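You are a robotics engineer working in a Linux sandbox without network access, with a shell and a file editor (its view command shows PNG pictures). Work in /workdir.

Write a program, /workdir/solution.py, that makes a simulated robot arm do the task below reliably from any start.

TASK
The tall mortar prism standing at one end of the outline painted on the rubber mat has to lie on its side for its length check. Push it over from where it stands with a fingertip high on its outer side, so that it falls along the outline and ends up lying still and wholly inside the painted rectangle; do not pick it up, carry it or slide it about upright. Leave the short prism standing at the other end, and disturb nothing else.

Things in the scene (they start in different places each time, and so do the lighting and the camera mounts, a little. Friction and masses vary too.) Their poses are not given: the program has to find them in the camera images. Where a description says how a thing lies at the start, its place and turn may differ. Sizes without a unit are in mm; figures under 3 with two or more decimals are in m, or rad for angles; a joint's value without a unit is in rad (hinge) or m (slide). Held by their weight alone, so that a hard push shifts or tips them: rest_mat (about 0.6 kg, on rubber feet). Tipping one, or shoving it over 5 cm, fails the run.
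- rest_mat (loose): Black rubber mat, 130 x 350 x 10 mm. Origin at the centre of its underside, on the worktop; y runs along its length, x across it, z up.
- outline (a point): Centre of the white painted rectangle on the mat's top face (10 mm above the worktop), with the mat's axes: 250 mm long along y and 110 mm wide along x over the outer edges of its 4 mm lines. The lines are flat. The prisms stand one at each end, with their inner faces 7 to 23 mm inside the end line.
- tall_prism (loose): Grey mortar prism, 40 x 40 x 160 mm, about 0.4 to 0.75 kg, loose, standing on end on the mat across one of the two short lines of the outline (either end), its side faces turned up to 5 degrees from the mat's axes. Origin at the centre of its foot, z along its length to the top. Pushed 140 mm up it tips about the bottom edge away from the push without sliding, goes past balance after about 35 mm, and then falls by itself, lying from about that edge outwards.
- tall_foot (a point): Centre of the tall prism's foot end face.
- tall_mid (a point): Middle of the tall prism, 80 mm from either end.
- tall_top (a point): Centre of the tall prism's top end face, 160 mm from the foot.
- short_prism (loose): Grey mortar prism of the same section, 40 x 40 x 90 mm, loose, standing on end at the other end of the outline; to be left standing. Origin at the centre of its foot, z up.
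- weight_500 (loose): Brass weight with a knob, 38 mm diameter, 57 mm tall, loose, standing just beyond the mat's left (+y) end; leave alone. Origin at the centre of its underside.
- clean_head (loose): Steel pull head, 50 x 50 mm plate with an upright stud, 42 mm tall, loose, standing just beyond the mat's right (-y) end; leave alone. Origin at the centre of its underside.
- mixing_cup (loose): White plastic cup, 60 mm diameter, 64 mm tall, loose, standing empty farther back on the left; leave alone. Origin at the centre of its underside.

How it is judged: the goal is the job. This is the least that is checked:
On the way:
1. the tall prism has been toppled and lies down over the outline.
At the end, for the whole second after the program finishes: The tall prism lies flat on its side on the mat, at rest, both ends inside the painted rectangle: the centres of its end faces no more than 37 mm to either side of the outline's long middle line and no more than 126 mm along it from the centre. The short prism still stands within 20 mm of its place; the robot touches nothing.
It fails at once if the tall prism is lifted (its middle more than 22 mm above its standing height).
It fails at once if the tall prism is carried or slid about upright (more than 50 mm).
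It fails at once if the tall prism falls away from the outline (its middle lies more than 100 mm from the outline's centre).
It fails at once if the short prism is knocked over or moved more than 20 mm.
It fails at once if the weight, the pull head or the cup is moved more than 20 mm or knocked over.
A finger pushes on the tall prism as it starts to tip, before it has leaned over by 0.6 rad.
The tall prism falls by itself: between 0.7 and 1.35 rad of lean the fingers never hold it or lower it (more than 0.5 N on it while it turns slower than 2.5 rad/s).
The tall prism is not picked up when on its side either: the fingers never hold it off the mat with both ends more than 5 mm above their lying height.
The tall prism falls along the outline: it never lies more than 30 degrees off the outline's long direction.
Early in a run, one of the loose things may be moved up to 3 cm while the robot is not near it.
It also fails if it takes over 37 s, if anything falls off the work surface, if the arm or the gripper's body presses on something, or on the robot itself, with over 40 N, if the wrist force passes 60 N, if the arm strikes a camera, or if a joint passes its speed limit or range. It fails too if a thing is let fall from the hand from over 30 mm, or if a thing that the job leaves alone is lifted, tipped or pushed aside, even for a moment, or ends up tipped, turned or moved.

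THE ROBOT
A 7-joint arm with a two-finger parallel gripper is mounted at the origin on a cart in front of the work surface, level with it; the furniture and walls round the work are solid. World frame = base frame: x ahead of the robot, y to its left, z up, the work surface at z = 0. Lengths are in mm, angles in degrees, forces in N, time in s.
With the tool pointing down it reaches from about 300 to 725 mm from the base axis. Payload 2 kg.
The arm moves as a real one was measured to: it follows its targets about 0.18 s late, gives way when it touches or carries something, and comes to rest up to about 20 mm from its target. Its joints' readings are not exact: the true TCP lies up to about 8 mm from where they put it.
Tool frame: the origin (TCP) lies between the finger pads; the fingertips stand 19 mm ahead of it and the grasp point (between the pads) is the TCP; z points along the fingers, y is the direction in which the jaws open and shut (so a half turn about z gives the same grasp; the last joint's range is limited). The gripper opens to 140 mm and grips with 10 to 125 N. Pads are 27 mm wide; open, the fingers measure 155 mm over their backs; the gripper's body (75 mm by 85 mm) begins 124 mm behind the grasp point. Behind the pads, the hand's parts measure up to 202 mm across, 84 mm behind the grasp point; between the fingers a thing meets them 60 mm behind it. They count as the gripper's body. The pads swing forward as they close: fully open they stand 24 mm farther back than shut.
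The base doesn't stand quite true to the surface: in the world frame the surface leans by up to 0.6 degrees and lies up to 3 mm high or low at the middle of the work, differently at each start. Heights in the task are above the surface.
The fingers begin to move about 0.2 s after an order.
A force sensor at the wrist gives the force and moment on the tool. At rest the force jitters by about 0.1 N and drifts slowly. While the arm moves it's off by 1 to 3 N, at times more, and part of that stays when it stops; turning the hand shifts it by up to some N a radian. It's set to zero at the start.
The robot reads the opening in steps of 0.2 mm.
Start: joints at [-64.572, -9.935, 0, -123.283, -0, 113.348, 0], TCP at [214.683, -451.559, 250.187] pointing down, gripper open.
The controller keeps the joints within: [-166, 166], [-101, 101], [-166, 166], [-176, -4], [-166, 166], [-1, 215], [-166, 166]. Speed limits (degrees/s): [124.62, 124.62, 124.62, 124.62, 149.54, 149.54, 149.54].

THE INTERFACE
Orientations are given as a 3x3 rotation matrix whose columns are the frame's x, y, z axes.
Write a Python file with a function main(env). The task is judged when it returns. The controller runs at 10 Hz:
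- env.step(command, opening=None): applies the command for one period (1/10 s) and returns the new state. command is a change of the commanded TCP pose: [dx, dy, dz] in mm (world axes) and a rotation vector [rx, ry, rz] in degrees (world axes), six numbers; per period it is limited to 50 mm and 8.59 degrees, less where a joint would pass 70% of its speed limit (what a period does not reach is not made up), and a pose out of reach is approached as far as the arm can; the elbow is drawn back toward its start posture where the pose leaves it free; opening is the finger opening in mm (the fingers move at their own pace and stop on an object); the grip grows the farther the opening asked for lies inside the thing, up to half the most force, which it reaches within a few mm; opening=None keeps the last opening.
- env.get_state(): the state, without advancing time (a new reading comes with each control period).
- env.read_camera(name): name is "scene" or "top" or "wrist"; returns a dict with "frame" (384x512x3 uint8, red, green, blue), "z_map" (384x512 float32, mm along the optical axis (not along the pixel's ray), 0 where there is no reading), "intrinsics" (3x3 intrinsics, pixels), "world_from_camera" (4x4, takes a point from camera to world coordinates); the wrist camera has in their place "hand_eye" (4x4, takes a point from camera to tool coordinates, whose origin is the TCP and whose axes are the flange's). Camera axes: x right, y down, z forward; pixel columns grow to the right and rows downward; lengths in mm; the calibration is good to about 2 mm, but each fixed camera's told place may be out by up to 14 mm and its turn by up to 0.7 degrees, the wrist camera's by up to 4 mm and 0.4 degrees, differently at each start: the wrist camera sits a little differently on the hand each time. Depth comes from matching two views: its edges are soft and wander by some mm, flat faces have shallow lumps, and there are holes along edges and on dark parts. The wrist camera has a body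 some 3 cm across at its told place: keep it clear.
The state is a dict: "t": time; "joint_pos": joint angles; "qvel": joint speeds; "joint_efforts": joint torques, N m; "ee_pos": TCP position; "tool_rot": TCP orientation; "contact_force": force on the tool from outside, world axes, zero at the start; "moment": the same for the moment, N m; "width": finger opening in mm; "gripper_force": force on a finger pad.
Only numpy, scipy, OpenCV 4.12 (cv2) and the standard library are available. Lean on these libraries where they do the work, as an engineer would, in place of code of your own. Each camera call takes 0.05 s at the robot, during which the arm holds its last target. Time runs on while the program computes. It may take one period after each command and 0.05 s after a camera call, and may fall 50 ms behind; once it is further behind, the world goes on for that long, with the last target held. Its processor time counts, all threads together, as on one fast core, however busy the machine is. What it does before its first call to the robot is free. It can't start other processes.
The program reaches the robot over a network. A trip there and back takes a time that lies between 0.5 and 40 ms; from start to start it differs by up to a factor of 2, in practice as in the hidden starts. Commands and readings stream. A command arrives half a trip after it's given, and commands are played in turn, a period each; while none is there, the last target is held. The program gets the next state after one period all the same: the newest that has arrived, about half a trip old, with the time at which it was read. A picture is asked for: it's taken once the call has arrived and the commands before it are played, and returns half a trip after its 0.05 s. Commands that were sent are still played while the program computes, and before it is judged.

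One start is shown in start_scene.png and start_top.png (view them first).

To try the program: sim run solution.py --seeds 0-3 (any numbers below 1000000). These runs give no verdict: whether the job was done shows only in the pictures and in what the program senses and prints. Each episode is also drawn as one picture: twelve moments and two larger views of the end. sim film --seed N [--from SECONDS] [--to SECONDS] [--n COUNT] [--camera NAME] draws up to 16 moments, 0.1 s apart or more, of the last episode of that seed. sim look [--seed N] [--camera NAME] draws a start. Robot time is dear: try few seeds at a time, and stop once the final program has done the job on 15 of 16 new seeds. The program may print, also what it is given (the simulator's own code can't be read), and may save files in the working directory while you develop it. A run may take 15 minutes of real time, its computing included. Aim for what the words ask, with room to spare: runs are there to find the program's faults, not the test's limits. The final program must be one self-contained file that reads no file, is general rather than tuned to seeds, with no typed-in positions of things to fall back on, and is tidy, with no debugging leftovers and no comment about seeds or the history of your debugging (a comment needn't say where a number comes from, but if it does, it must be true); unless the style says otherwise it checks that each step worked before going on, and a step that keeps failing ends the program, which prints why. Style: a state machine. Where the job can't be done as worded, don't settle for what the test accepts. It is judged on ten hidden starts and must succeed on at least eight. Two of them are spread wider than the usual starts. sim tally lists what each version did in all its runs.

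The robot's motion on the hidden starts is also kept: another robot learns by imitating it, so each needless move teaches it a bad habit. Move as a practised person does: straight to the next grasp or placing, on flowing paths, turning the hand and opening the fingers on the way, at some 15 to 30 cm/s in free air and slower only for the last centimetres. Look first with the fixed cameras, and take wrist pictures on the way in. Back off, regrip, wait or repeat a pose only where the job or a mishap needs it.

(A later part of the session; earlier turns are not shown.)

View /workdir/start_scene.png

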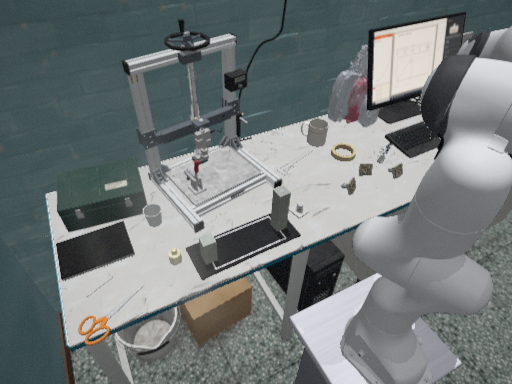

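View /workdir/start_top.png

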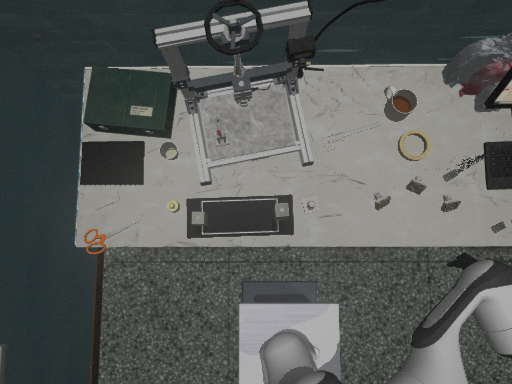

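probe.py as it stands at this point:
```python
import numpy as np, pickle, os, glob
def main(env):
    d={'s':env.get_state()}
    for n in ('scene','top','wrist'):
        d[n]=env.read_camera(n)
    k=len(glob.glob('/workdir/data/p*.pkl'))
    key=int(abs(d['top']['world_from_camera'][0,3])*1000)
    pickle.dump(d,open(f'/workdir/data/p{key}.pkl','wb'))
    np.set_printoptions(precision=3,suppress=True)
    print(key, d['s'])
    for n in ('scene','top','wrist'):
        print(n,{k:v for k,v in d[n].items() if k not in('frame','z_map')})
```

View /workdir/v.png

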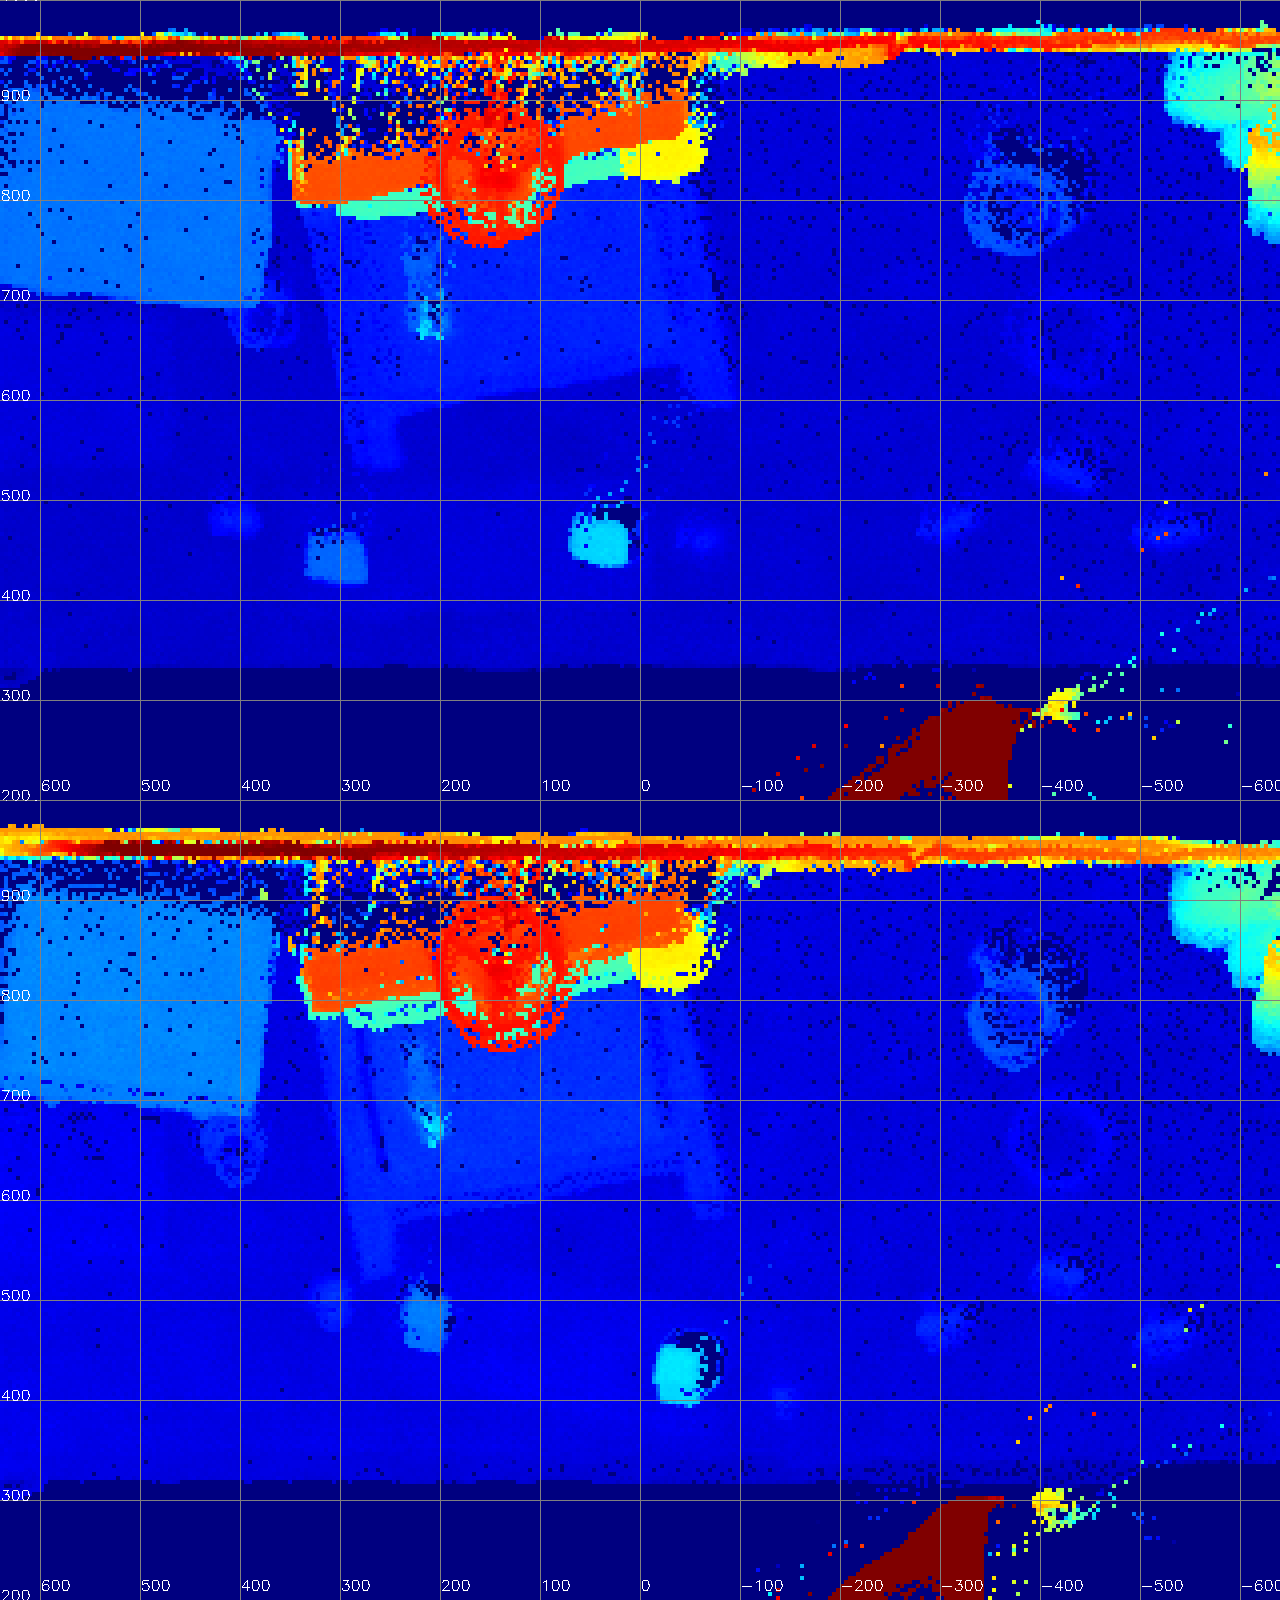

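```bash
cd /workdir; cat > solution.py <<'E'
"""Topple the tall mortar prism into the painted outline with one fingertip push.

State machine: SURVEY -> APPROACH -> PUSH -> CHECK -> DONE.
SURVEY finds the prisms and the outline with a fixed camera. APPROACH shuts the
fingers, turns the hand and refines the prism's place with the wrist camera on
the way, and runs on into PUSH without stopping. CHECK measures how the prism
lies; if it still stands, the push is tried again.
Lengths are in mm, times in s, angles in rad unless named otherwise.
"""
from dataclasses import dataclass
from enum import Enum, auto

import cv2
import numpy as np
from scipy.interpolate import BSpline
from scipy.optimize import minimize
from scipy.spatial.transform import Rotation, Slerp

cv2.setNumThreads(1)

# The things
SIDE = 40.0
TALL = 160.0
SHORT = 90.0
MAT_THICKNESS = 10.0
OUTLINE_HALF = np.array([125.0, 55.0])      # along, across; over the outer edges
LINE_WIDTH = 4.0
PRISM_SPACING = 260.0                       # nominal, centre to centre

# The robot
PERIOD = 0.1
LAG = 0.18
CAMERA_TIME = 0.05
TIP_AHEAD = 19.0                            # fingertips ahead of the TCP
FINGER_THICKNESS = 7.5
REACH = (250.0, 800.0)                      # where things are looked for

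# The motion
PUSH_HEIGHT = 140.0                         # above the prism's foot
PUSH_TRAVEL = 55.0                          # the prism is past balance after about 35
LEAD_IN = 25.0                              # straight run before the finger touches
HAND_TILT = np.radians(15.0)                # the fingertip leads, the hand trails
FREE_SPEED = 280.0
PUSH_SPEED = 80.0
ACCELERATION = 550.0
MAX_TRIES = 3
TIME_LIMIT = 30.0

UP = np.array([0.0, 0.0, 1.0])


class StepFailed(Exception):
    """A step did not work; the message says why."""


def unit(vector):
    return vector / np.linalg.norm(vector)


def limited(vector, length):
    return vector * min(1.0, length / max(np.linalg.norm(vector), 1e-9))


# ------------------------------------------------------------------ perception

class View:
    """One colour and depth picture, placed in the world."""

    def __init__(self, picture, world_from_camera):
        self.grey = cv2.cvtColor(picture["frame"], cv2.COLOR_RGB2GRAY).astype(np.float32)
        self.intrinsics = picture["intrinsics"]
        self.pose = world_from_camera
        depth = picture["z_map"]
        rows, cols = np.nonzero(depth > 0)
        rays = np.stack([cols, rows, np.ones_like(cols)], axis=1).astype(np.float32)
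        to_world = (self.pose[:3, :3] @ np.linalg.inv(self.intrinsics)).astype(np.float32)
        self.points = (rays * depth[rows, cols, None]) @ to_world.T + self.pose[:3, 3]

    def around(self, centre, radius):
        offset = self.points[:, :2] - centre[:2]
        return self.points[np.einsum("ij,ij->i", offset, offset) < radius ** 2]

    def brightness(self, points):
        """Grey values where an (m, n, 3) array of world points appears."""
        pixels = project(points, self.intrinsics, self.pose).astype(np.float32)
        return cv2.remap(self.grey, pixels, None, cv2.INTER_LINEAR)


@dataclass
class Outline:
    centre: np.ndarray
    along: np.ndarray       # from the tall prism's end to the short prism's

    def local(self, points):
        """Coordinates along and across the outline."""
        axes = np.stack([self.along, np.cross(UP, self.along)], axis=1)
        return (points - self.centre) @ axes


def project(points, intrinsics, world_from_camera):
    image = (points - world_from_camera[:3, 3]) @ world_from_camera[:3, :3] @ intrinsics.T
    return image[..., :2] / image[..., 2:]


def fit_worktop(points):
    """Return the worktop's height as a function of world points."""
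    near = points[np.abs(points[:, 2]) < 45.0][::7]
    if len(near) < 200:
        raise StepFailed("the worktop is not in view")
    design = np.column_stack([near[:, :2], np.ones(len(near))])
    plane = np.array([0.0, 0.0, np.median(near[:, 2])])
    for band in (20.0, 10.0, 6.0, 4.0):
        inliers = np.abs(design @ plane - near[:, 2]) < band
        plane = np.linalg.lstsq(design[inliers], near[inliers, 2], rcond=None)[0]
    return lambda p: p[..., :2] @ plane[:2] + plane[2]


def patches(points, cell):
    """Split points into patches that hang together as seen from above."""
    if len(points) == 0:
        return []
    cells = ((points[:, :2] - points[:, :2].min(axis=0)) / cell).astype(int)
    grid = np.zeros(cells.max(axis=0) + 1, np.uint8)
    grid[cells[:, 0], cells[:, 1]] = 1
    count, labels = cv2.connectedComponents(grid)
    label = labels[cells[:, 0], cells[:, 1]]
    return [points[label == k] for k in range(1, count)]


def top_faces(points, heights, height, length, cell):
    """Level faces of SIDE x length at about this height, as (centre, long axis)."""
    faces = []
    for patch in patches(points[np.abs(heights - height) < 18.0], cell):
        if len(patch) < 30:
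            continue
        level = np.percentile(patch[:, 2], 65)
        face = patch[np.abs(patch[:, 2] - level) < 7.0]
        corners = cv2.boxPoints(cv2.minAreaRect(face[:, :2].astype(np.float32)))
        narrow, long = sorted(np.diff(corners[:3], axis=0), key=np.linalg.norm)
        size = np.linalg.norm([narrow, long], axis=1)
        if np.all(np.abs(size - [SIDE, length]) < [14.0, 20.0]):
            centre = np.append(corners.mean(axis=0), np.median(face[:, 2]))
            faces.append((centre, np.append(unit(long), 0.0)))
    return faces


def find_outline(view, guess, yaw_range_deg):
    """Fit the painted rectangle near a guess. Returns None if it is not there."""
    cell = 2.0
    half = OUTLINE_HALF - LINE_WIDTH / 2

    def frame(yaw):
        return np.array([[np.cos(yaw), np.sin(yaw), 0.0], [-np.sin(yaw), np.cos(yaw), 0.0]])

    def grid(extent):
        u, v = (np.arange(-(e // cell), e // cell + 1) * cell for e in extent)
        return np.stack(np.meshgrid(u, v, indexing="ij"), axis=-1)

    # Coarse: thin bright lines in the view from above, matched with the rectangle.
    on_line = np.abs((np.abs(grid(half + 6.0)) - half).max(axis=-1)) <= LINE_WIDTH / 2
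    template = on_line.astype(np.float32)
    area = grid(half + 56.0)
    yaw0 = np.arctan2(guess.along[1], guess.along[0])
    matches = []
    for yaw in yaw0 + np.radians(np.arange(-yaw_range_deg, yaw_range_deg + 0.1, 1.5)):
        image = view.brightness(guess.centre + area @ frame(yaw))
        lines = cv2.morphologyEx(image, cv2.MORPH_TOPHAT, np.ones((7, 7), np.uint8))
        scores = cv2.matchTemplate(lines, template, cv2.TM_CCOEFF_NORMED)
        _, score, _, (col, row) = cv2.minMaxLoc(scores)
        offset = (np.array([row, col]) - (np.array(scores.shape) - 1) / 2) * cell
        matches.append((score, *(guess.centre + offset @ frame(yaw))[:2], np.degrees(yaw)))
    score, *start = max(matches)
    if score < 0.35:
        return None

    # Fine: make the lines as much brighter than the mat beside them as can be.
    def loop(grow):
        a, b = half + grow
        corners = np.array([[a, b], [-a, b], [-a, -b], [a, -b], [a, b]])
        return np.vstack([np.linspace(p, q, 40) for p, q in zip(corners, corners[1:])])

    loops = np.stack([loop(grow) for grow in (-6.0, -1.5, 0.0, 1.5, 6.0)])

    def darkness(pose):
        centre = np.append(pose[:2], guess.centre[2])
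        grey = view.brightness(centre + loops @ frame(np.radians(pose[2])))
        return -np.maximum(grey[1:4].mean(axis=0) - np.maximum(grey[0], grey[4]), 0.0).mean()

    simplex = np.vstack([start, start + np.diag([1.5, 1.5, 0.7])])
    pose = minimize(darkness, start, method="Nelder-Mead",
                    options={"initial_simplex": simplex, "xatol": 0.05, "fatol": 0.05}).x
    return Outline(np.append(pose[:2], guess.centre[2]), frame(np.radians(pose[2]))[0])


def find_layout(view):
    """The tall prism's top, the short prism's top and the outline between them."""
    distance = np.linalg.norm(view.points[:, :2], axis=1)
    points = view.points[(distance > REACH[0]) & (distance < REACH[1])]
    worktop = fit_worktop(points)
    heights = points[:, 2] - worktop(points) - MAT_THICKNESS
    talls = [centre for centre, _ in top_faces(points, heights, TALL, SIDE, cell=5.0)]
    shorts = [centre for centre, _ in top_faces(points, heights, SHORT, SIDE, cell=5.0)]
    for tall in talls:
        for short in shorts:
            span = np.append((short - tall)[:2], 0.0)
            if abs(np.linalg.norm(span) - PRISM_SPACING) > 60.0:
                continue
            middle = (tall + short) / 2
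            middle[2] = worktop(middle) + MAT_THICKNESS
            outline = find_outline(view, Outline(middle, unit(span)), yaw_range_deg=15.0)
            if outline is not None:
                return tall, short, outline
    raise StepFailed("no tall and short prism seen at the ends of a painted outline")


def find_face(view, expected, length=SIDE, radius=90.0):
    """The top face nearest the expected place, as (centre, long axis), or None."""
    points = view.around(expected, radius)
    faces = top_faces(points, points[:, 2], expected[2], length, cell=2.5)
    return min(faces, key=lambda face: np.linalg.norm(face[0] - expected), default=None)
E
cat > t1.py <<'E'
import numpy as np,pickle,glob,cv2,time
from solution import *
np.set_printoptions(precision=1,suppress=True)
for f in sorted(glob.glob('data/p*.pkl')):
    d=pickle.load(open(f,'rb'))
    for n in('top','scene'):
        t=time.process_time()
        try:
            a,b,o=find_layout(View(d[n],d[n]['world_from_camera']))
            print(n,a,b,o.centre,np.degrees(np.arctan2(o.along[1],o.along[0])).round(1),o.local(a),o.local(b),round(time.process_time()-t,3))
        except StepFailed as e: print(n,e)
E
python3 t1.py
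```

```text
top [440.7 243.8 158.8] [421.6  -0.8  86.9] [440.4 120.6   2.4] -95.5 [-122.7  -11.6] [122.6  -7.1] 0.225
scene [450.8 247.7 171. ] [429.5  -0.8 100.8] [445.  122.6  14.3] -94.6 [-125.2   -4.4] [124.2  -5.4] 0.233
top [424.1  78.4 175.7] [475.7 333.1 108.8] [452.5 205.   22.7] 80.5 [-129.5    7.1] [130.2  -1.8] 0.208
scene [412.3  88.8 156.8] [458.6 346.5  91.8] [434.4 216.    4.1] 80.0 [-129.2   -0.4] [132.7  -1.2] 0.207
top [455.2  30.7 168.1] [437.7 294.8  95.1] [450.6 166.9  11.1] 92.0 [-136.4    0.2] [128.2   8.4] 0.193
scene [462.9  47.  165.5] [443.8 310.8  95. ] [452.7 183.4   8.9] 92.3 [-136.7   -4.7] [127.6   3.8] 0.205
top [432.  -35.7 178.1] [485.8 214.4 110.7] [457.2  85.1  23.8] 78.4 [-123.5    0.3] [132.4  -1.9] 0.207
scene [414.9 -40.5 169.7] [471.6 214.  104. ] [438.3  81.4  16.2] 78.0 [-124.1   -2.5] [136.6  -5. ] 0.206
top [465.   10.4 166.5] [416.8 268.7  98.4] [441.2 146.2  12.7] 100.2 [-137.9    0.7] [124.9   2.2] 0.207
scene [481.5  -6.2 161.7] [432.1 254.2  93.5] [457.1 132.3   6.7] 100.2 [-140.6    0.6] [124.4   2.9] 0.206
top [456.7 349.6 159.6] [459.4  82.4  91. ] [451.4 214.2   3.1] -90.1 [-135.3    5. ] [131.9   8.3] 0.206
scene [456.8 350.9 177. ] [461.6  82.7 104.4] [452.2 213.9  20. ] -89.0 [-136.9    7. ] [131.3   7.2] 0.207
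```

```bash
cd /workdir; cat >> solution.py <<'E'


# ---------------------------------------------------------------------- motion

def fingertip(state):
    return state["ee_pos"] + TIP_AHEAD * state["tool_rot"][:, 2]


class Arm:
    """Leads the fingertip along targets, making up for the arm's steady error."""

    def __init__(self, env):
        self.env = env
        self.state = env.get_state()
        self.commanded = np.array(self.state["ee_pos"])
        self.rotation = Rotation.from_matrix(self.state["tool_rot"])
        self.target = fingertip(self.state)
        self.history = [(self.state["t"], *self.target)]
        self.error = np.zeros(3)
        self.trim = np.zeros(3)
        self.hand_eye = None

    def move(self, target, rotation=None):
        """One control period toward a fingertip target, with the fingers shut."""
        rotation = self.rotation if rotation is None else rotation
        tcp = target + self.trim - TIP_AHEAD * rotation.apply(UP)
        turn = (rotation * self.rotation.inv()).as_rotvec(degrees=True)
        self.state = self.env.step(np.concatenate([tcp - self.commanded, turn]), opening=0.0)
        self.commanded, self.rotation, self.target = tcp, rotation, target

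        self.history.append((self.state["t"], *target))
        times, *axes = np.transpose(self.history[-8:])
        due = [np.interp(self.state["t"] - LAG + PERIOD / 2, times, axis) for axis in axes]
        self.error = due - fingertip(self.state)
        self.trim = limited(self.trim + 0.2 * self.error, 25.0)
        if np.linalg.norm(self.state["contact_force"]) > 20.0:
            raise StepFailed("the hand has run into something")

    def hold(self, seconds):
        for _ in range(round(seconds / PERIOD)):
            self.move(self.target)

    def camera_pose(self):
        """Where the wrist camera is by the latest reading."""
        tool = np.eye(4)
        tool[:3, :3], tool[:3, 3] = self.state["tool_rot"], self.state["ee_pos"]
        return tool @ self.hand_eye
E
cat > probe2.py <<'E'
import numpy as np,pickle,sys
sys.path.insert(0,'/workdir')
from solution import *
np.set_printoptions(precision=1,suppress=True)
def main(env):
    c=env.read_camera('top'); tall,short,o=find_layout(View(c,c['world_from_camera']))
    arm=Arm(env); u=o.along
    z=-UP*np.cos(HAND_TILT)+u*np.sin(HAND_TILT); x=np.cross(u,UP); x*=np.sign(x[0])
    R=Rotation.from_matrix(np.column_stack([x,np.cross(z,x),z]))
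    sl=Slerp([0,1],Rotation.concatenate([arm.rotation,R]))
    p0=arm.target.copy(); p1=tall+UP*70-u*70; N=35; log=[]
    for k in range(1,N+12):
        s=min(k/N,1); s=s*s*(3-2*s)
        arm.move(p0+(p1-p0)*s,sl(s))
        print(round(arm.state['t'],3),arm.error,arm.trim,arm.state['width'],(Rotation.from_matrix(arm.state['tool_rot'])*arm.rotation.inv()).as_rotvec(degrees=True),arm.state['contact_force'])
        log.append(('s',arm.state))
        if k in(22,26,30,N+9):
            w=env.read_camera('wrist'); st=env.get_state(); print('cam',st['t'],list(w)); log.append(('c',w,st))
    pickle.dump((tall,log),open(f'/workdir/data/m{int(tall[1])}.pkl','wb'))
E
sim run probe2.py --seeds 0-1
```

```text
seed 0: ran (6.31 s)
  peaks (forces smoothed over 0.04 s; joint_speed as a share of its limit): {'wrist_N': 1.09, 'joint_speed': 0.12}
  printed:
    0.167 [ 0. -0. -0.] [ 0. -0. -0.] 140.067 [-0.   0.  -0.1] [0.1 0.  0. ]
    0.267 [0.3 0.6 0. ] [0.1 0.1 0. ] 140.067 [-0.1  0.1 -0.5] [-0.  -0.1 -0.1]
    0.367 [1.5 2.5 0.2] [0.4 0.6 0. ] 123.951 [-0.2  0.2 -1.1] [-0.3  0.1 -0.2]
    0.467 [2.8 5.2 0.8] [0.9 1.7 0.2] 98.829 [-0.4  0.4 -1.8] [-0.4 -0.3 -0.2]
    0.567 [3.5 8.3 1.9] [1.6 3.3 0.6] 73.944 [-0.5  0.6 -2.5] [-0.4  0.5 -1.3]
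    0.667 [ 3.5 11.3  3.5] [2.3 5.6 1.3] 48.821999999999996 [-0.7  1.  -3. ] [-0.5  0.2  0.4]
    0.767 [ 2.4 13.4  5. ] [2.8 8.3 2.3] 23.937 [-0.9  1.2 -3.5] [-2.1 -0.8  1.2]
    0.867 [ 1.2 13.8  5.6] [ 3.  11.   3.4] 0.948 [-0.9  1.3 -3.8] [-0.9 -1.  -0.8]
    0.967 [ 0.2 12.7  5. ] [ 3.1 13.6  4.4] 0.0 [-0.9  1.4 -4.1] [-2.1 -1.  -1.2]
    1.067 [-0.5 10.7  3.5] [ 3.  15.7  5.1] 0.0 [-1.   1.4 -4.4] [-1.3  1.7  0.1]
    1.167 [-0.8  8.2  1.7] [ 2.8 17.4  5.4] 0.0 [-1.   1.4 -4.7] [-0.6 -0.2 -0.6]
    1.267 [-0.8  5.8  0. ] [ 2.7 18.5  5.4] 0.0 [-1.1  1.5 -4.9] [-2.2  0.4  0.3]
    1.367 [-0.7  3.7 -1.1] [ 2.5 19.3  5.2] 0.0 [-1.2  1.5 -5.1] [-1.9  2.4 -0.6]
    1.467 [-0.4  2.  -1.6] [ 2.4 19.7  4.9] 0.0 [-1.2  1.5 -5.2] [-1.9  0.1 -0. ]
    1.567 [-0.2  0.8 -1.7] [ 2.4 19.8  4.5] 0.0 [-1.3  1.5 -5.4] [-3.4  0.4  0.7]
    1.667 [ 0.   0.  -1.4] [ 2.4 19.8  4.3] 0.0 [-1.3  1.5 -5.5] [-1.9 -0.8  0.8]
    1.767 [ 0.2 -0.5 -0.9] [ 2.4 19.7  4.1] 0.0 [-1.3  1.5 -5.5] [-3.7  2.4 -0.3]
    1.867 [ 0.2 -0.8 -0.4] [ 2.5 19.6  4. ] 0.0 [-1.4  1.6 -5.6] [-2.7 -0.3  0.8]
    1.967 [ 0.1 -1.  -0. ] [ 2.5 19.4  4. ] 0.0 [-1.4  1.5 -5.6] [-2.5 -1.2  0.4]
    2.067 [-0.  -1.2  0.2] [ 2.5 19.1  4. ] 0.0 [-1.4  1.5 -5.6] [-3.8 -0.9  0.4]
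    2.167 [-0.2 -1.3  0.4] [ 2.4 18.9  4.1] 0.0 [-1.4  1.5 -5.5] [-5.2 -0.2  0.1]
    2.267 [-0.4 -1.5  0.4] [ 2.4 18.6  4.2] 0.0 [-1.4  1.5 -5.4] [-5.   0.7  1.9]
    cam 2.35 ['frame', 'z_map', 'intrinsics', 'hand_eye']
    2.45 [-1.5 -3.2  0.4] [ 2.1 17.9  4.3] 0.0 [-1.2  1.2 -3.9] [-4.8  1.4  0.7]
    2.55 [-1.7 -3.7  0.5] [ 1.7 17.2  4.4] 0.0 [-1.4  1.4 -4.6] [-5.9 -0.8  1.1]
    2.65 [-0.4 -2.1  0.8] [ 1.6 16.8  4.5] 0.0 [-1.4  1.3 -4.8] [-5.6 -1.3  1.3]
    2.75 [ 0.7 -1.2  1. ] [ 1.8 16.5  4.7] 0.0 [-1.4  1.2 -4.8] [-5.2  0.3 -0.4]
    cam 2.825 ['frame', 'z_map', 'intrinsics', 'hand_eye']
    2.925 [ 1.2 -3.8  1.4] [ 2.  15.8  5. ] 0.0 [-1.2  1.  -3.5] [-4.7 -0.4  1. ]
    3.025 [ 1.4 -5.3  1.5] [ 2.3 14.7  5.3] 0.0 [-1.4  1.1 -3.9] [-6.8 -2.5  2.6]
    3.125 [ 3.  -4.6  1.6] [ 2.9 13.8  5.6] 0.0 [-1.4  1.  -3.9] [-6.8 -1.3  0.8]
    3.225 [ 4.7 -4.5  1.6] [ 3.8 12.9  6. ] 0.0 [-1.4  0.9 -3.7] [-7.1 -2.8  1.5]
    cam 3.3 ['frame', 'z_map', 'intrinsics', 'hand_eye']
    3.4 [ 5.6 -6.6  0.6] [ 4.9 11.6  6.1] 0.0 [-1.3  0.7 -2.6] [-7.5 -1.5  1.7]
    3.5 [ 5.3 -7.2 -0.3] [ 6.  10.1  6. ] 0.0 [-1.5  0.6 -2.7] [-7.1 -1.3  0.5]
    3.6 [ 5.  -6.3 -0.8] [7.  8.9 5.8] 0.0 [-1.5  0.5 -2.5] [-8.2 -1.7  0.2]
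    3.7 [ 4.  -5.9 -1. ] [7.8 7.7 5.6] 0.0 [-1.5  0.5 -2.1] [-7.7 -2.2  1.5]
    3.8 [ 2.4 -6.1 -0.8] [8.3 6.5 5.5] 0.0 [-1.4  0.5 -1.6] [-7.2 -2.1  1.6]
    3.9 [ 0.6 -6.7 -0.6] [8.4 5.1 5.4] 0.0 [-1.2  0.5 -1.1] [-7.4 -2.1  0.6]
    4.0 [-1.  -6.9 -0.4] [8.2 3.8 5.3] 0.0 [-1.1  0.5 -1. ] [-8.1 -1.5  1.1]
    4.1 [-2.  -6.2 -0.3] [7.8 2.5 5.2] 0.0 [-0.9  0.5 -0.9] [-7.6 -2.1  1.1]
    4.2 [-2.6 -5.2 -0.3] [7.3 1.5 5.2] 0.0 [-0.7  0.4 -0.9] [-7.4 -2.2  1.5]
    4.3 [-2.8 -4.2 -0.4] [6.7 0.6 5.1] 0.0 [-0.5  0.3 -1. ] [-7.5 -2.2  1.4]
    4.4 [-2.8 -3.5 -0.6] [ 6.1 -0.1  5. ] 0.0 [-0.4  0.2 -1. ] [-8.1 -1.9  1.1]
    4.5 [-2.7 -3.  -0.8] [ 5.6 -0.7  4.8] 0.0 [-0.3  0.2 -1. ] [-7.7 -2.   1.1]
    4.6 [-2.7 -2.7 -1.1] [ 5.1 -1.2  4.6] 0.0 [-0.2  0.1 -1.1] [-7.6 -1.9  1.2]
    4.7 [-2.7 -2.5 -1.3] [ 4.5 -1.7  4.3] 0.0 [-0.1  0.  -1.1] [-7.9 -2.1  1.3]
    cam 4.7833 ['frame', 'z_map', 'intrinsics', 'hand_eye']
    4.883 [-2.7 -2.1 -1.6] [ 4.  -2.1  4. ] 0.0 [ 0.1 -0.1 -1.1] [-7.7 -2.2  1.3]
    4.983 [-2.7 -2.  -1.7] [ 3.5 -2.5  3.7] 0.0 [ 0.2 -0.1 -1.1] [-7.6 -1.9  1.2]
seed 1: ran (6.24 s)
  peaks (forces smoothed over 0.04 s; joint_speed as a share of its limit): {'wrist_N': 1.15, 'joint_speed': 0.14}
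  printed:
    0.158 [-0.  0. -0.] [-0.  0. -0.] 140.067 [-0.   0.  -0.2] [-0.   0.1  0. ]
    0.258 [0.4 0.7 0. ] [0.1 0.1 0. ] 140.067 [-0.1  0.1 -0.7] [-0.   0.  -0.1]
    0.358 [1.8 2.7 0.1] [0.4 0.7 0. ] 121.818 [-0.3  0.2 -1.5] [-0.3 -0.2 -0.3]
    0.458 [3.1 5.5 0.7] [1.1 1.8 0.2] 96.93299999999999 [-0.5  0.3 -2.5] [-0.6 -0.1 -0. ]
    0.558 [3.6 8.5 1.8] [1.8 3.5 0.5] 71.81099999999999 [-0.6  0.6 -3.3] [0.5 0.5 0.7]
    0.658 [ 3.4 11.5  3.4] [2.5 5.8 1.2] 46.925999999999995 [-0.8  0.8 -3.9] [ 0.2 -0.1 -0.8]
    0.758 [ 2.3 13.5  4.9] [2.9 8.5 2.2] 21.804000000000002 [-1.   1.  -4.4] [ 0.4  0.5 -1.9]
    0.858 [ 1.1 13.5  5.4] [ 3.2 11.2  3.3] 0.474 [-1.   1.1 -4.9] [-0.4  0.  -1.4]
    0.958 [ 0.2 12.1  4.6] [ 3.2 13.6  4.2] 0.0 [-1.1  1.2 -5.3] [ 1.9 -0.2 -1.3]
    1.058 [-0.5  9.9  3.1] [ 3.1 15.6  4.8] 0.0 [-1.1  1.2 -5.7] [-1.  -0.4  0.8]
    1.158 [-0.8  7.4  1.3] [ 3.  17.1  5.1] 0.0 [-1.2  1.2 -6. ] [-0.6 -0.4 -2.1]
    1.258 [-0.8  5.1 -0.2] [ 2.8 18.1  5. ] 0.0 [-1.3  1.2 -6.3] [ 1.1  1.9 -0.4]
    1.358 [-0.7  3.  -1.2] [ 2.7 18.7  4.8] 0.0 [-1.4  1.2 -6.6] [2.2 1.1 0.8]
    1.458 [-0.4  1.4 -1.6] [ 2.6 19.   4.5] 0.0 [-1.4  1.2 -6.8] [ 2.4  3.  -1.5]
    1.558 [-0.1  0.3 -1.5] [ 2.6 19.1  4.2] 0.0 [-1.5  1.2 -7. ] [ 0.9  1.9 -0. ]
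    1.658 [ 0.1 -0.4 -1.1] [ 2.6 19.   3.9] 0.0 [-1.5  1.2 -7.1] [ 0.7  4.  -1. ]
    1.758 [ 0.2 -0.8 -0.6] [ 2.6 18.8  3.8] 0.0 [-1.6  1.2 -7.2] [ 0.5  1.7 -0.2]
    1.858 [ 0.3 -1.1 -0.2] [ 2.7 18.6  3.8] 0.0 [-1.6  1.2 -7.3] [1.8 3.3 3.6]
    1.958 [ 0.3 -1.3  0.2] [ 2.7 18.3  3.8] 0.0 [-1.6  1.2 -7.3] [ 2.3  2.8 -0.7]
    2.058 [ 0.6 -1.8  0.5] [ 2.9 18.   3.9] 0.0 [-1.7  1.1 -7.3] [0.8 3.2 0.1]
    2.158 [ 1.5 -2.5  0.8] [ 3.2 17.5  4.1] 0.0 [-1.8  1.  -7.2] [ 3.9  4.4 -1.2]
    2.258 [ 2.9 -3.4  0.9] [ 3.7 16.8  4.3] 0.0 [-1.9  0.9 -7.1] [ 4.6  4.7 -0.2]
    cam 2.325 ['frame', 'z_map', 'intrinsics', 'hand_eye']
    2.425 [ 5.6 -5.6  1.1] [ 4.9 15.7  4.5] 0.0 [-1.9  0.5 -5.5] [2.6 4.  0.1]
    2.525 [ 6.3 -6.9  1. ] [ 6.1 14.3  4.7] 0.0 [-2.2  0.5 -6.2] [1.4 5.2 1.3]
    2.625 [ 7.5 -4.8  0.5] [ 7.6 13.4  4.8] 0.0 [-2.3  0.3 -6.4] [2.3 4.6 1.5]
    2.725 [ 7.3 -2.9  0. ] [ 9.1 12.8  4.8] 0.0 [-2.3  0.2 -6.4] [2.7 2.6 1.3]
    cam 2.7917 ['frame', 'z_map', 'intrinsics', 'hand_eye']
    2.892 [ 3.8 -2.9  0.3] [ 9.8 12.2  4.8] 0.0 [-2.   0.1 -4.8] [2.5 6.4 0.4]
    2.992 [ 1.5 -3.6  0.9] [10.1 11.5  5. ] 0.0 [-2.1  0.2 -5.1] [ 1.3  4.7 -0.3]
    3.092 [ 0.8 -2.1  1.1] [10.3 11.   5.2] 0.0 [-2.   0.1 -5.1] [ 1.9  4.8 -1.6]
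    3.192 [ 0.1 -1.1  1. ] [10.3 10.8  5.4] 0.0 [-1.9  0.1 -4.8] [ 3.2  5.  -1.2]
    cam 3.2583 ['frame', 'z_map', 'intrinsics', 'hand_eye']
    3.358 [-2.1 -2.4  0.8] [ 9.9 10.3  5.6] 0.0 [-1.7 -0.  -3.4] [ 1.4  6.  -0.2]
    3.458 [-3.4 -3.4  1. ] [9.2 9.7 5.8] 0.0 [-1.7  0.  -3.4] [2.2 5.7 0.7]
    3.558 [-3.4 -2.9  0.8] [8.6 9.1 5.9] 0.0 [-1.6  0.  -3.1] [ 1.7  5.5 -0.6]
    3.658 [-3.5 -2.9  0.5] [7.8 8.5 6. ] 0.0 [-1.5 -0.  -2.5] [ 2.1  5.9 -0.6]
    3.758 [-4.1 -3.9  0.4] [7.  7.7 6.1] 0.0 [-1.4 -0.1 -1.8] [ 3.1  6.4 -0.3]
    3.858 [-4.7 -5.2  0.3] [6.1 6.7 6.2] 0.0 [-1.3 -0.1 -1.3] [ 2.2  6.4 -0.3]
    3.958 [-5.  -5.9  0.3] [5.1 5.5 6.2] 0.0 [-1.3 -0.1 -1. ] [2.2 6.3 0. ]
    4.058 [-4.6 -5.2  0.1] [4.2 4.5 6.2] 0.0 [-1.2 -0.1 -0.9] [2.4 6.4 0.2]
    4.158 [-4.  -3.9  0. ] [3.4 3.7 6.3] 0.0 [-1.1 -0.1 -0.9] [2.4 6.1 0.5]
    4.258 [-3.5 -2.6 -0.1] [2.7 3.2 6.2] 0.0 [-1.  -0.1 -0.9] [2.3 5.5 0.2]
    4.358 [-3.  -1.6 -0.2] [2.1 2.8 6.2] 0.0 [-0.9 -0.1 -0.9] [2.4 6.  0.5]
    4.458 [-2.7 -1.  -0.3] [1.5 2.6 6.2] 0.0 [-0.8 -0.1 -1. ] [2.  5.9 0.2]
    4.558 [-2.5 -0.7 -0.4] [1.  2.5 6.1] 0.0 [-0.8 -0.1 -1. ] [2.2 5.9 0.2]
    4.658 [-2.3 -0.6 -0.5] [0.6 2.4 6. ] 0.0 [-0.7 -0.1 -1. ] [2.3 5.8 0. ]
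    cam 4.725 ['frame', 'z_map', 'intrinsics', 'hand_eye']
    4.825 [-2.1 -0.6 -0.6] [0.2 2.3 5.9] 0.0 [-0.7 -0.1 -1. ] [2.2 6.1 0.1]
    4.925 [-2.1 -0.6 -0.6] [-0.3  2.1  5.7] 0.0 [-0.6 -0.1 -1. ] [2.1 6.  0.1]
seed 0 drawn, picture: /workdir/pics/film_8_0.png
seed 1 drawn, picture: /workdir/pics/film_8_1.png
2 run
```

```bash
cd /workdir; cat > t2.py <<'E'
import numpy as np,pickle,glob,cv2,time
from solution import *
np.set_printoptions(precision=1,suppress=True)
rows=[]
for f in sorted(glob.glob('data/m*.pkl')):
    tall,log=pickle.load(open(f,'rb'));r=[];r2=[];print(tall)
    for i,e in enumerate(log):
        if e[0]!='c':continue
        w,st=e[1:]
        print(log[i-1][1]['t'],log[i-1][1]['ee_pos'],st['t'],st['ee_pos'],log[i+1][1]['t'],log[i+1][1]['ee_pos'])
        T=np.eye(4);T[:3,:3]=st['tool_rot'];T[:3,3]=st['ee_pos']
        t=time.process_time();v=View(w,T@w['hand_eye']);print('   ',find_face(v,tall),time.process_time()-t)
        r.append(w['frame'][...,::-1]);h=cv2.applyColorMap(np.clip((w['z_map']-150)*255/450,0,255).astype(np.uint8),cv2.COLORMAP_JET);h[w['z_map']==0]=0;r2.append(h)
    rows+=[np.hstack(r),np.hstack(r2)]
cv2.imwrite('v.png',np.vstack(rows))
E
python3 t2.py
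```

View /workdir/v.png

View /workdir/pics/film_8_1.png

```text
[432.2 -34.9 179.4]
2.2667 [ 343.2 -231.2  260.5] 2.35 [ 350.4 -219.4  261.2] 2.45 [ 357.5 -207.5  261.8]
    (array([429.7, -40.6, 173.9]), array([ 1. , -0.2,  0. ])) 0.029521558999999975
2.75 [ 373.7 -178.3  262.9] 2.825 [ 378.6 -169.   263.2] 2.925 [ 384.  -157.6  263.5]
    (array([430.1, -38.5, 174.2]), array([0.2, 1. , 0. ])) 0.04764202299999998
3.225 [ 394.9 -132.8  264.6] 3.3 [ 397.7 -126.   265.2] 3.4 [ 401.2 -118.6  266.4]
    (array([431.3, -41.3, 175. ]), array([0.2, 1. , 0. ])) 0.04713774199999987
4.7 [ 419.7 -105.8  269.1] 4.7833 [ 419.7 -106.   269.2] 4.8833 [ 419.6 -106.2  269.4]
    (array([429.6, -48.3, 175.1]), array([0.2, 1. , 0. ])) 0.03280489700000011
[466.4  12.7 165.8]
2.2583 [ 379.3 -199.5  251.4] 2.325 [ 385.4 -188.2  251.5] 2.425 [ 393.  -173.1  251.6]
    (array([478.7,  -9.2, 171.7]), array([1. , 0.2, 0. ])) 0.031988758000000006
2.725 [ 416.1 -139.2  253.2] 2.7917 [ 423.4 -130.6  253.4] 2.8917 [ 433.5 -119.1  253.2]
    (array([483.4, -16.6, 172.4]), array([ 0.2, -1. ,  0. ])) 0.046544361000000034
3.1917 [456.3 -93.  252.9] 3.2583 [461.4 -86.5 253.1] 3.3583 [467.9 -78.2 253.2]
    (array([488. , -14.6, 173. ]), array([1. , 0.2, 0. ])) 0.047328443999999914
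4.6583 [481.9 -60.2 254.7] 4.725 [481.8 -60.2 254.7] 4.825 [481.8 -60.2 254.8]
    (array([481.8, -20.3, 172.9]), array([ 0.2, -1. ,  0. ])) 0.03530114699999998
```

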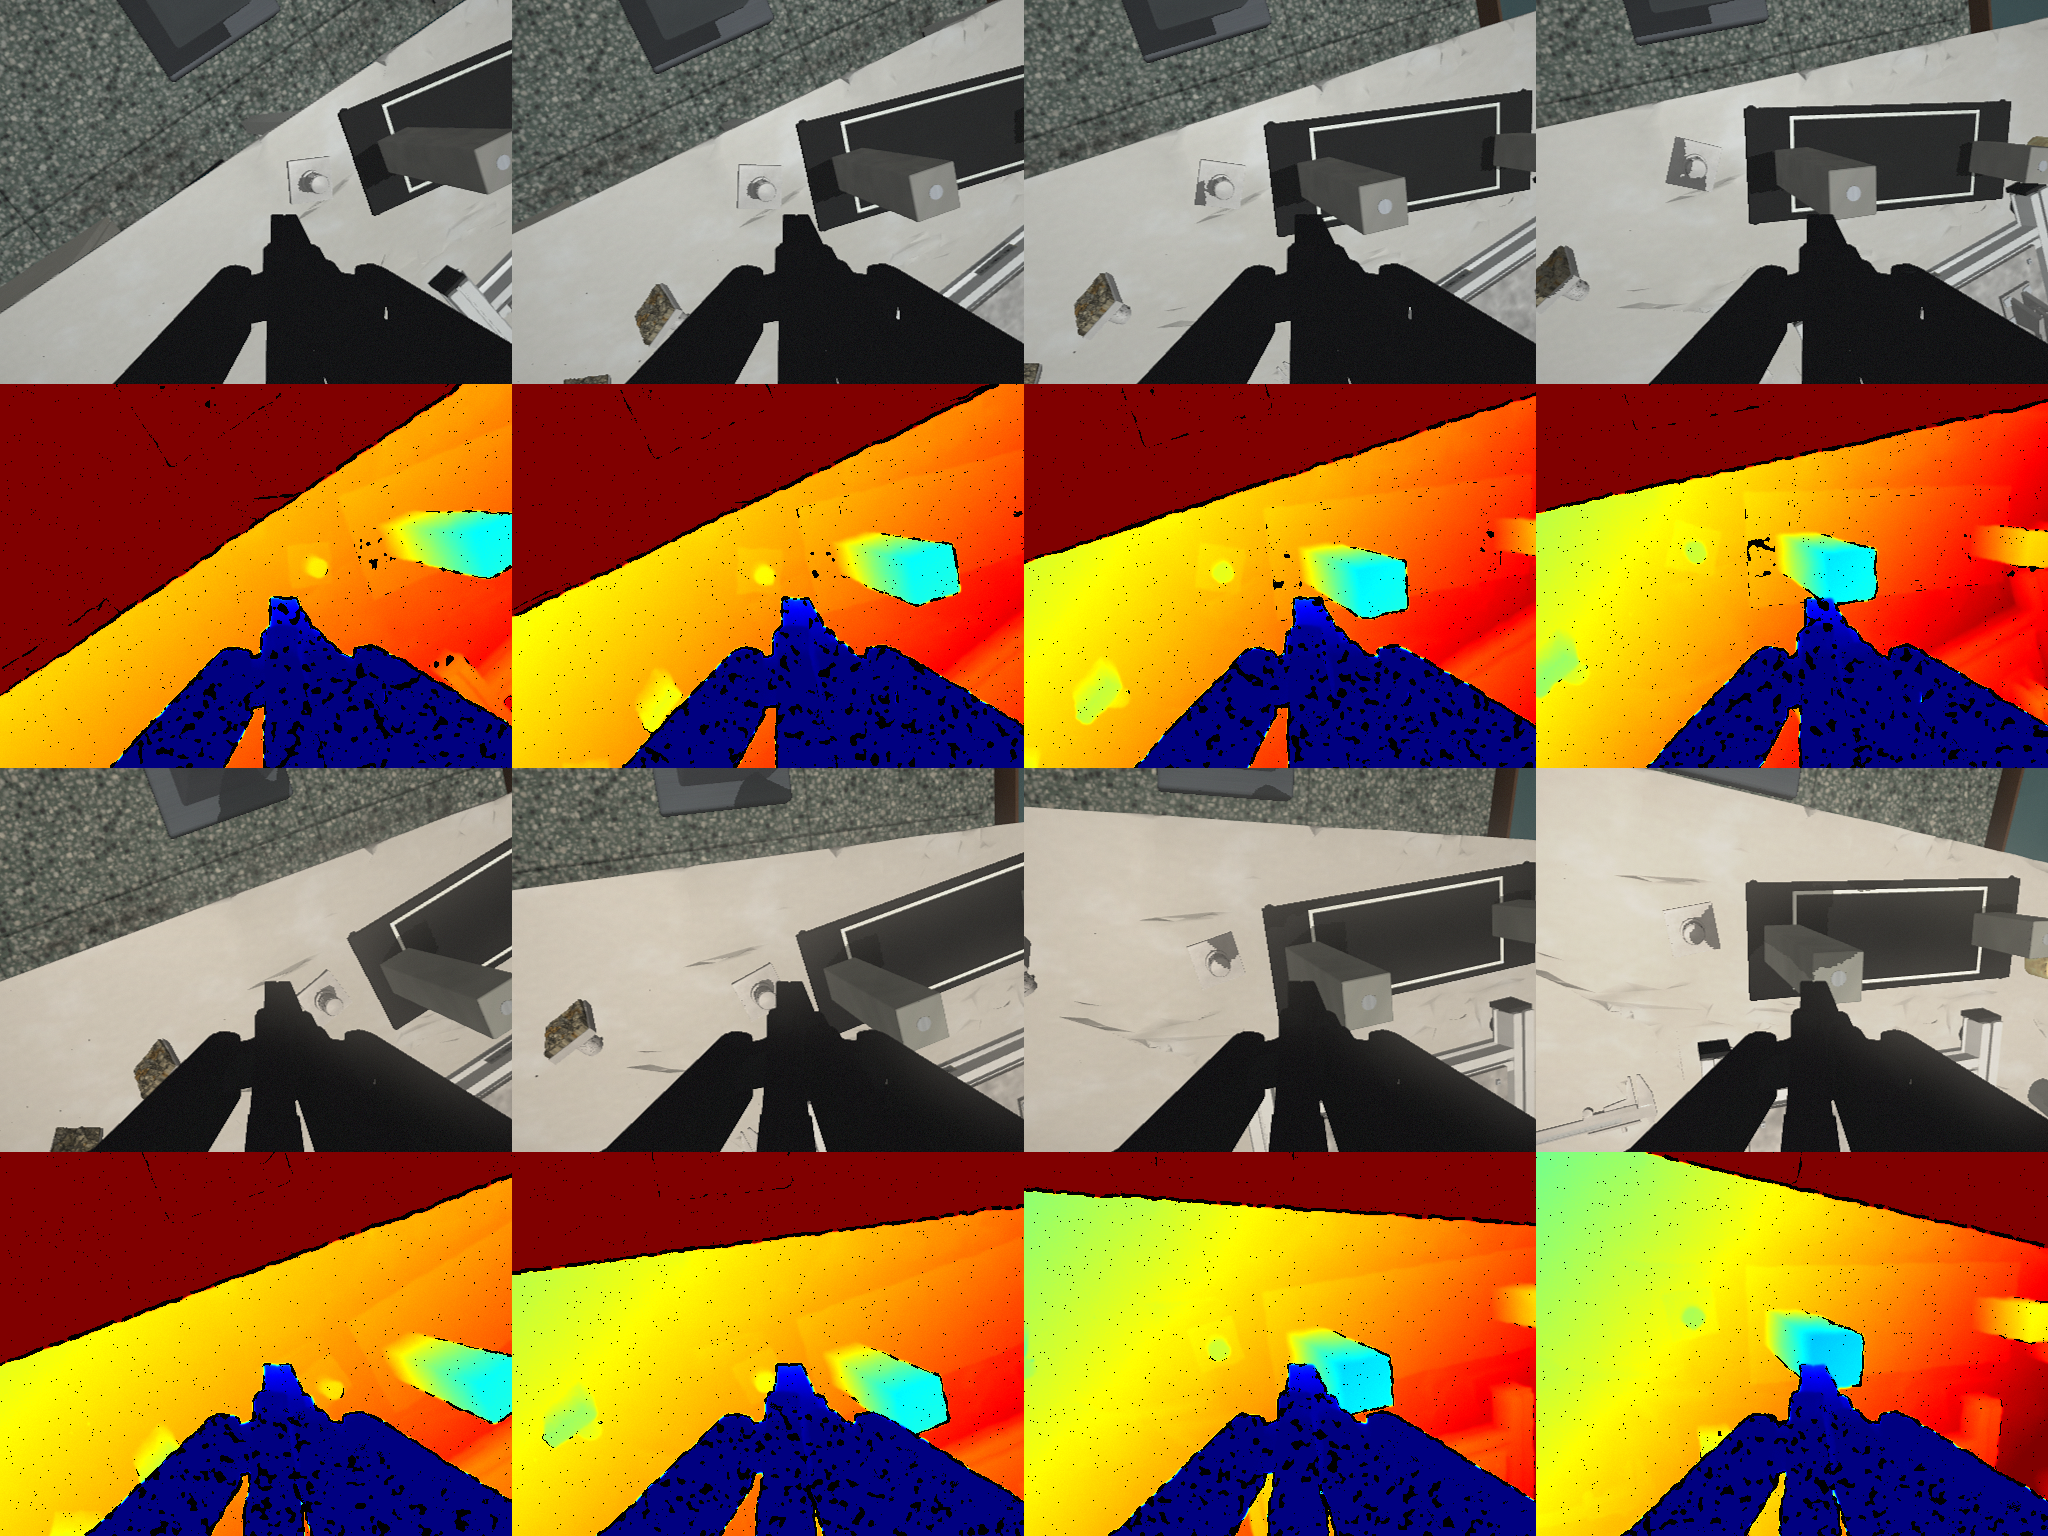

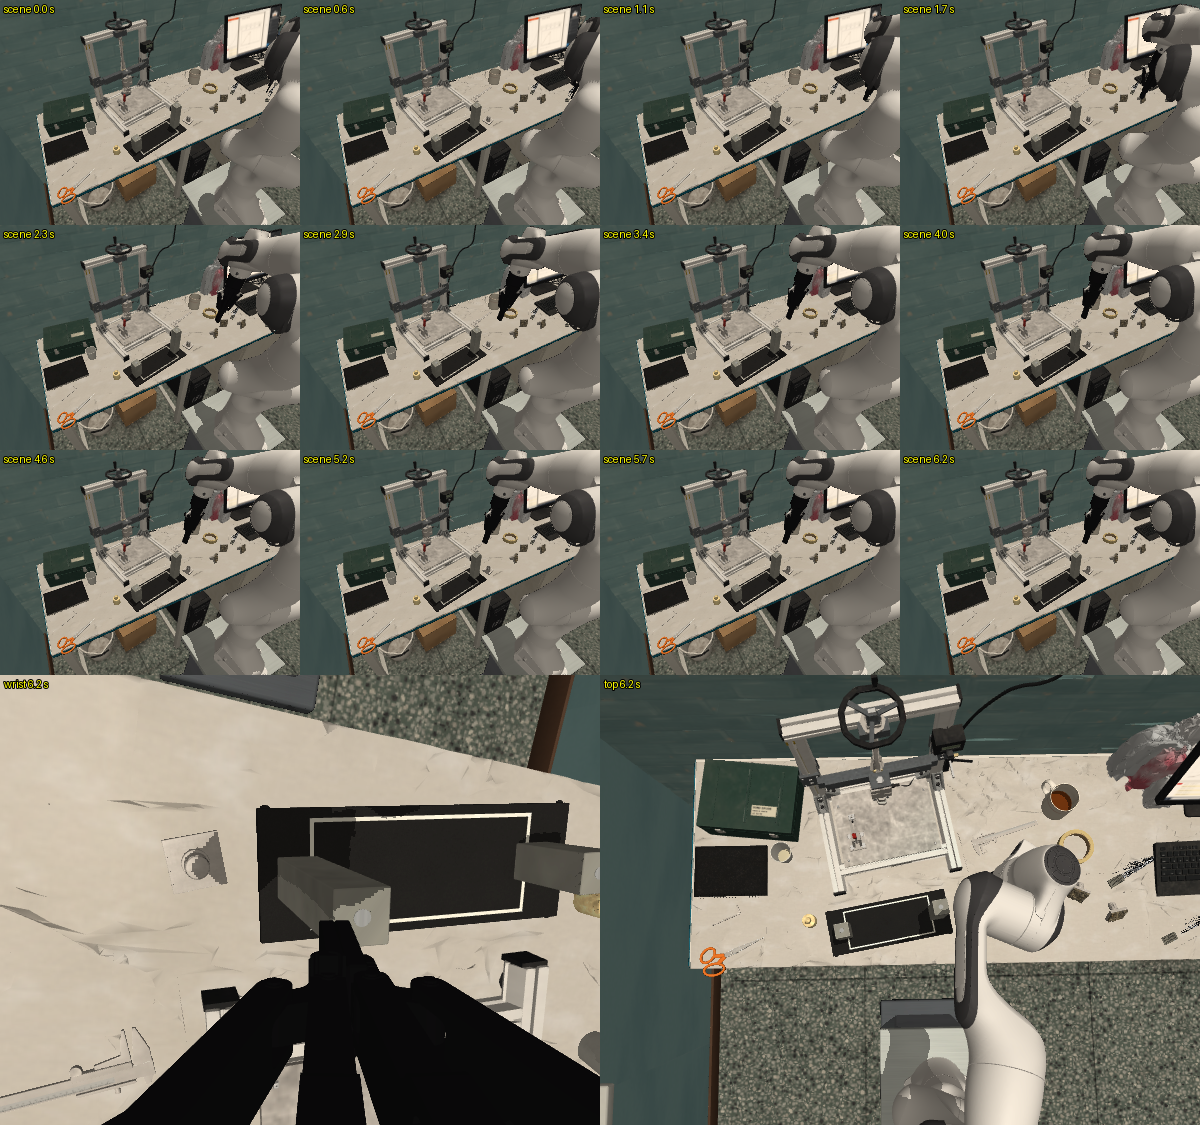

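```bash
cd /workdir; cat > t3.py <<'E'
import numpy as np,pickle,glob
from solution import *
np.set_printoptions(precision=1,suppress=True)
for f in sorted(glob.glob('data/m*.pkl')):
    tall,log=pickle.load(open(f,'rb'))
    for i,e in enumerate(log):
        if e[0]!='c':continue
        w,b=e[1:];a=log[i-1][1];out=[]
        for back in(0.075,0.05,0.025):
            s=np.clip((b['t']-back-a['t'])/(b['t']-a['t']),0,1)
            T=np.eye(4);T[:3,:3]=Slerp([0,1],Rotation.from_matrix([a['tool_rot'],b['tool_rot']]))(s).as_matrix();T[:3,3]=a['ee_pos']*(1-s)+s*b['ee_pos']
            out.append(find_face(View(w,T@w['hand_eye']),tall)[0])
        v=View(w,T@w['hand_eye']);p=v.around(out[-1],45);p=p[abs(p[:,2]-out[-1][2])<7]
        print(*out,np.round(cv2.minAreaRect(p[:,:2].astype(np.float32))[1],1))
E
python3 t3.py
```

```text
[427.9 -54.2 171.7] [428.5 -49.7 172.4] [429.1 -45.2 173.1] [36.9 43.5]
[427.9 -49.6 173. ] [428.6 -45.9 173.4] [429.4 -42.2 173.8] [44.3 42. ]
[429.5 -48.9 174.1] [430.1 -46.4 174.4] [430.7 -43.8 174.7] [43.4 41.5]
[429.5 -48.3 174.9] [429.6 -48.3 175. ] [429.6 -48.3 175.1] [48.5 40.9]
[478.4 -24.4 170.4] [478.5 -20.6 170.7] [478.6 -14.9 171.2] [44.1 39.1]
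[479.2 -27.6 171.3] [480.2 -24.9 171.6] [481.8 -20.7 172. ] [43.1 55.5]
[484.3 -22.  172.4] [485.2 -20.1 172.6] [486.6 -17.4 172.8] [50.9 60.7]
[481.9 -20.3 172.8] [481.9 -20.3 172.9] [481.9 -20.3 172.9] [41.6 48.5]
```

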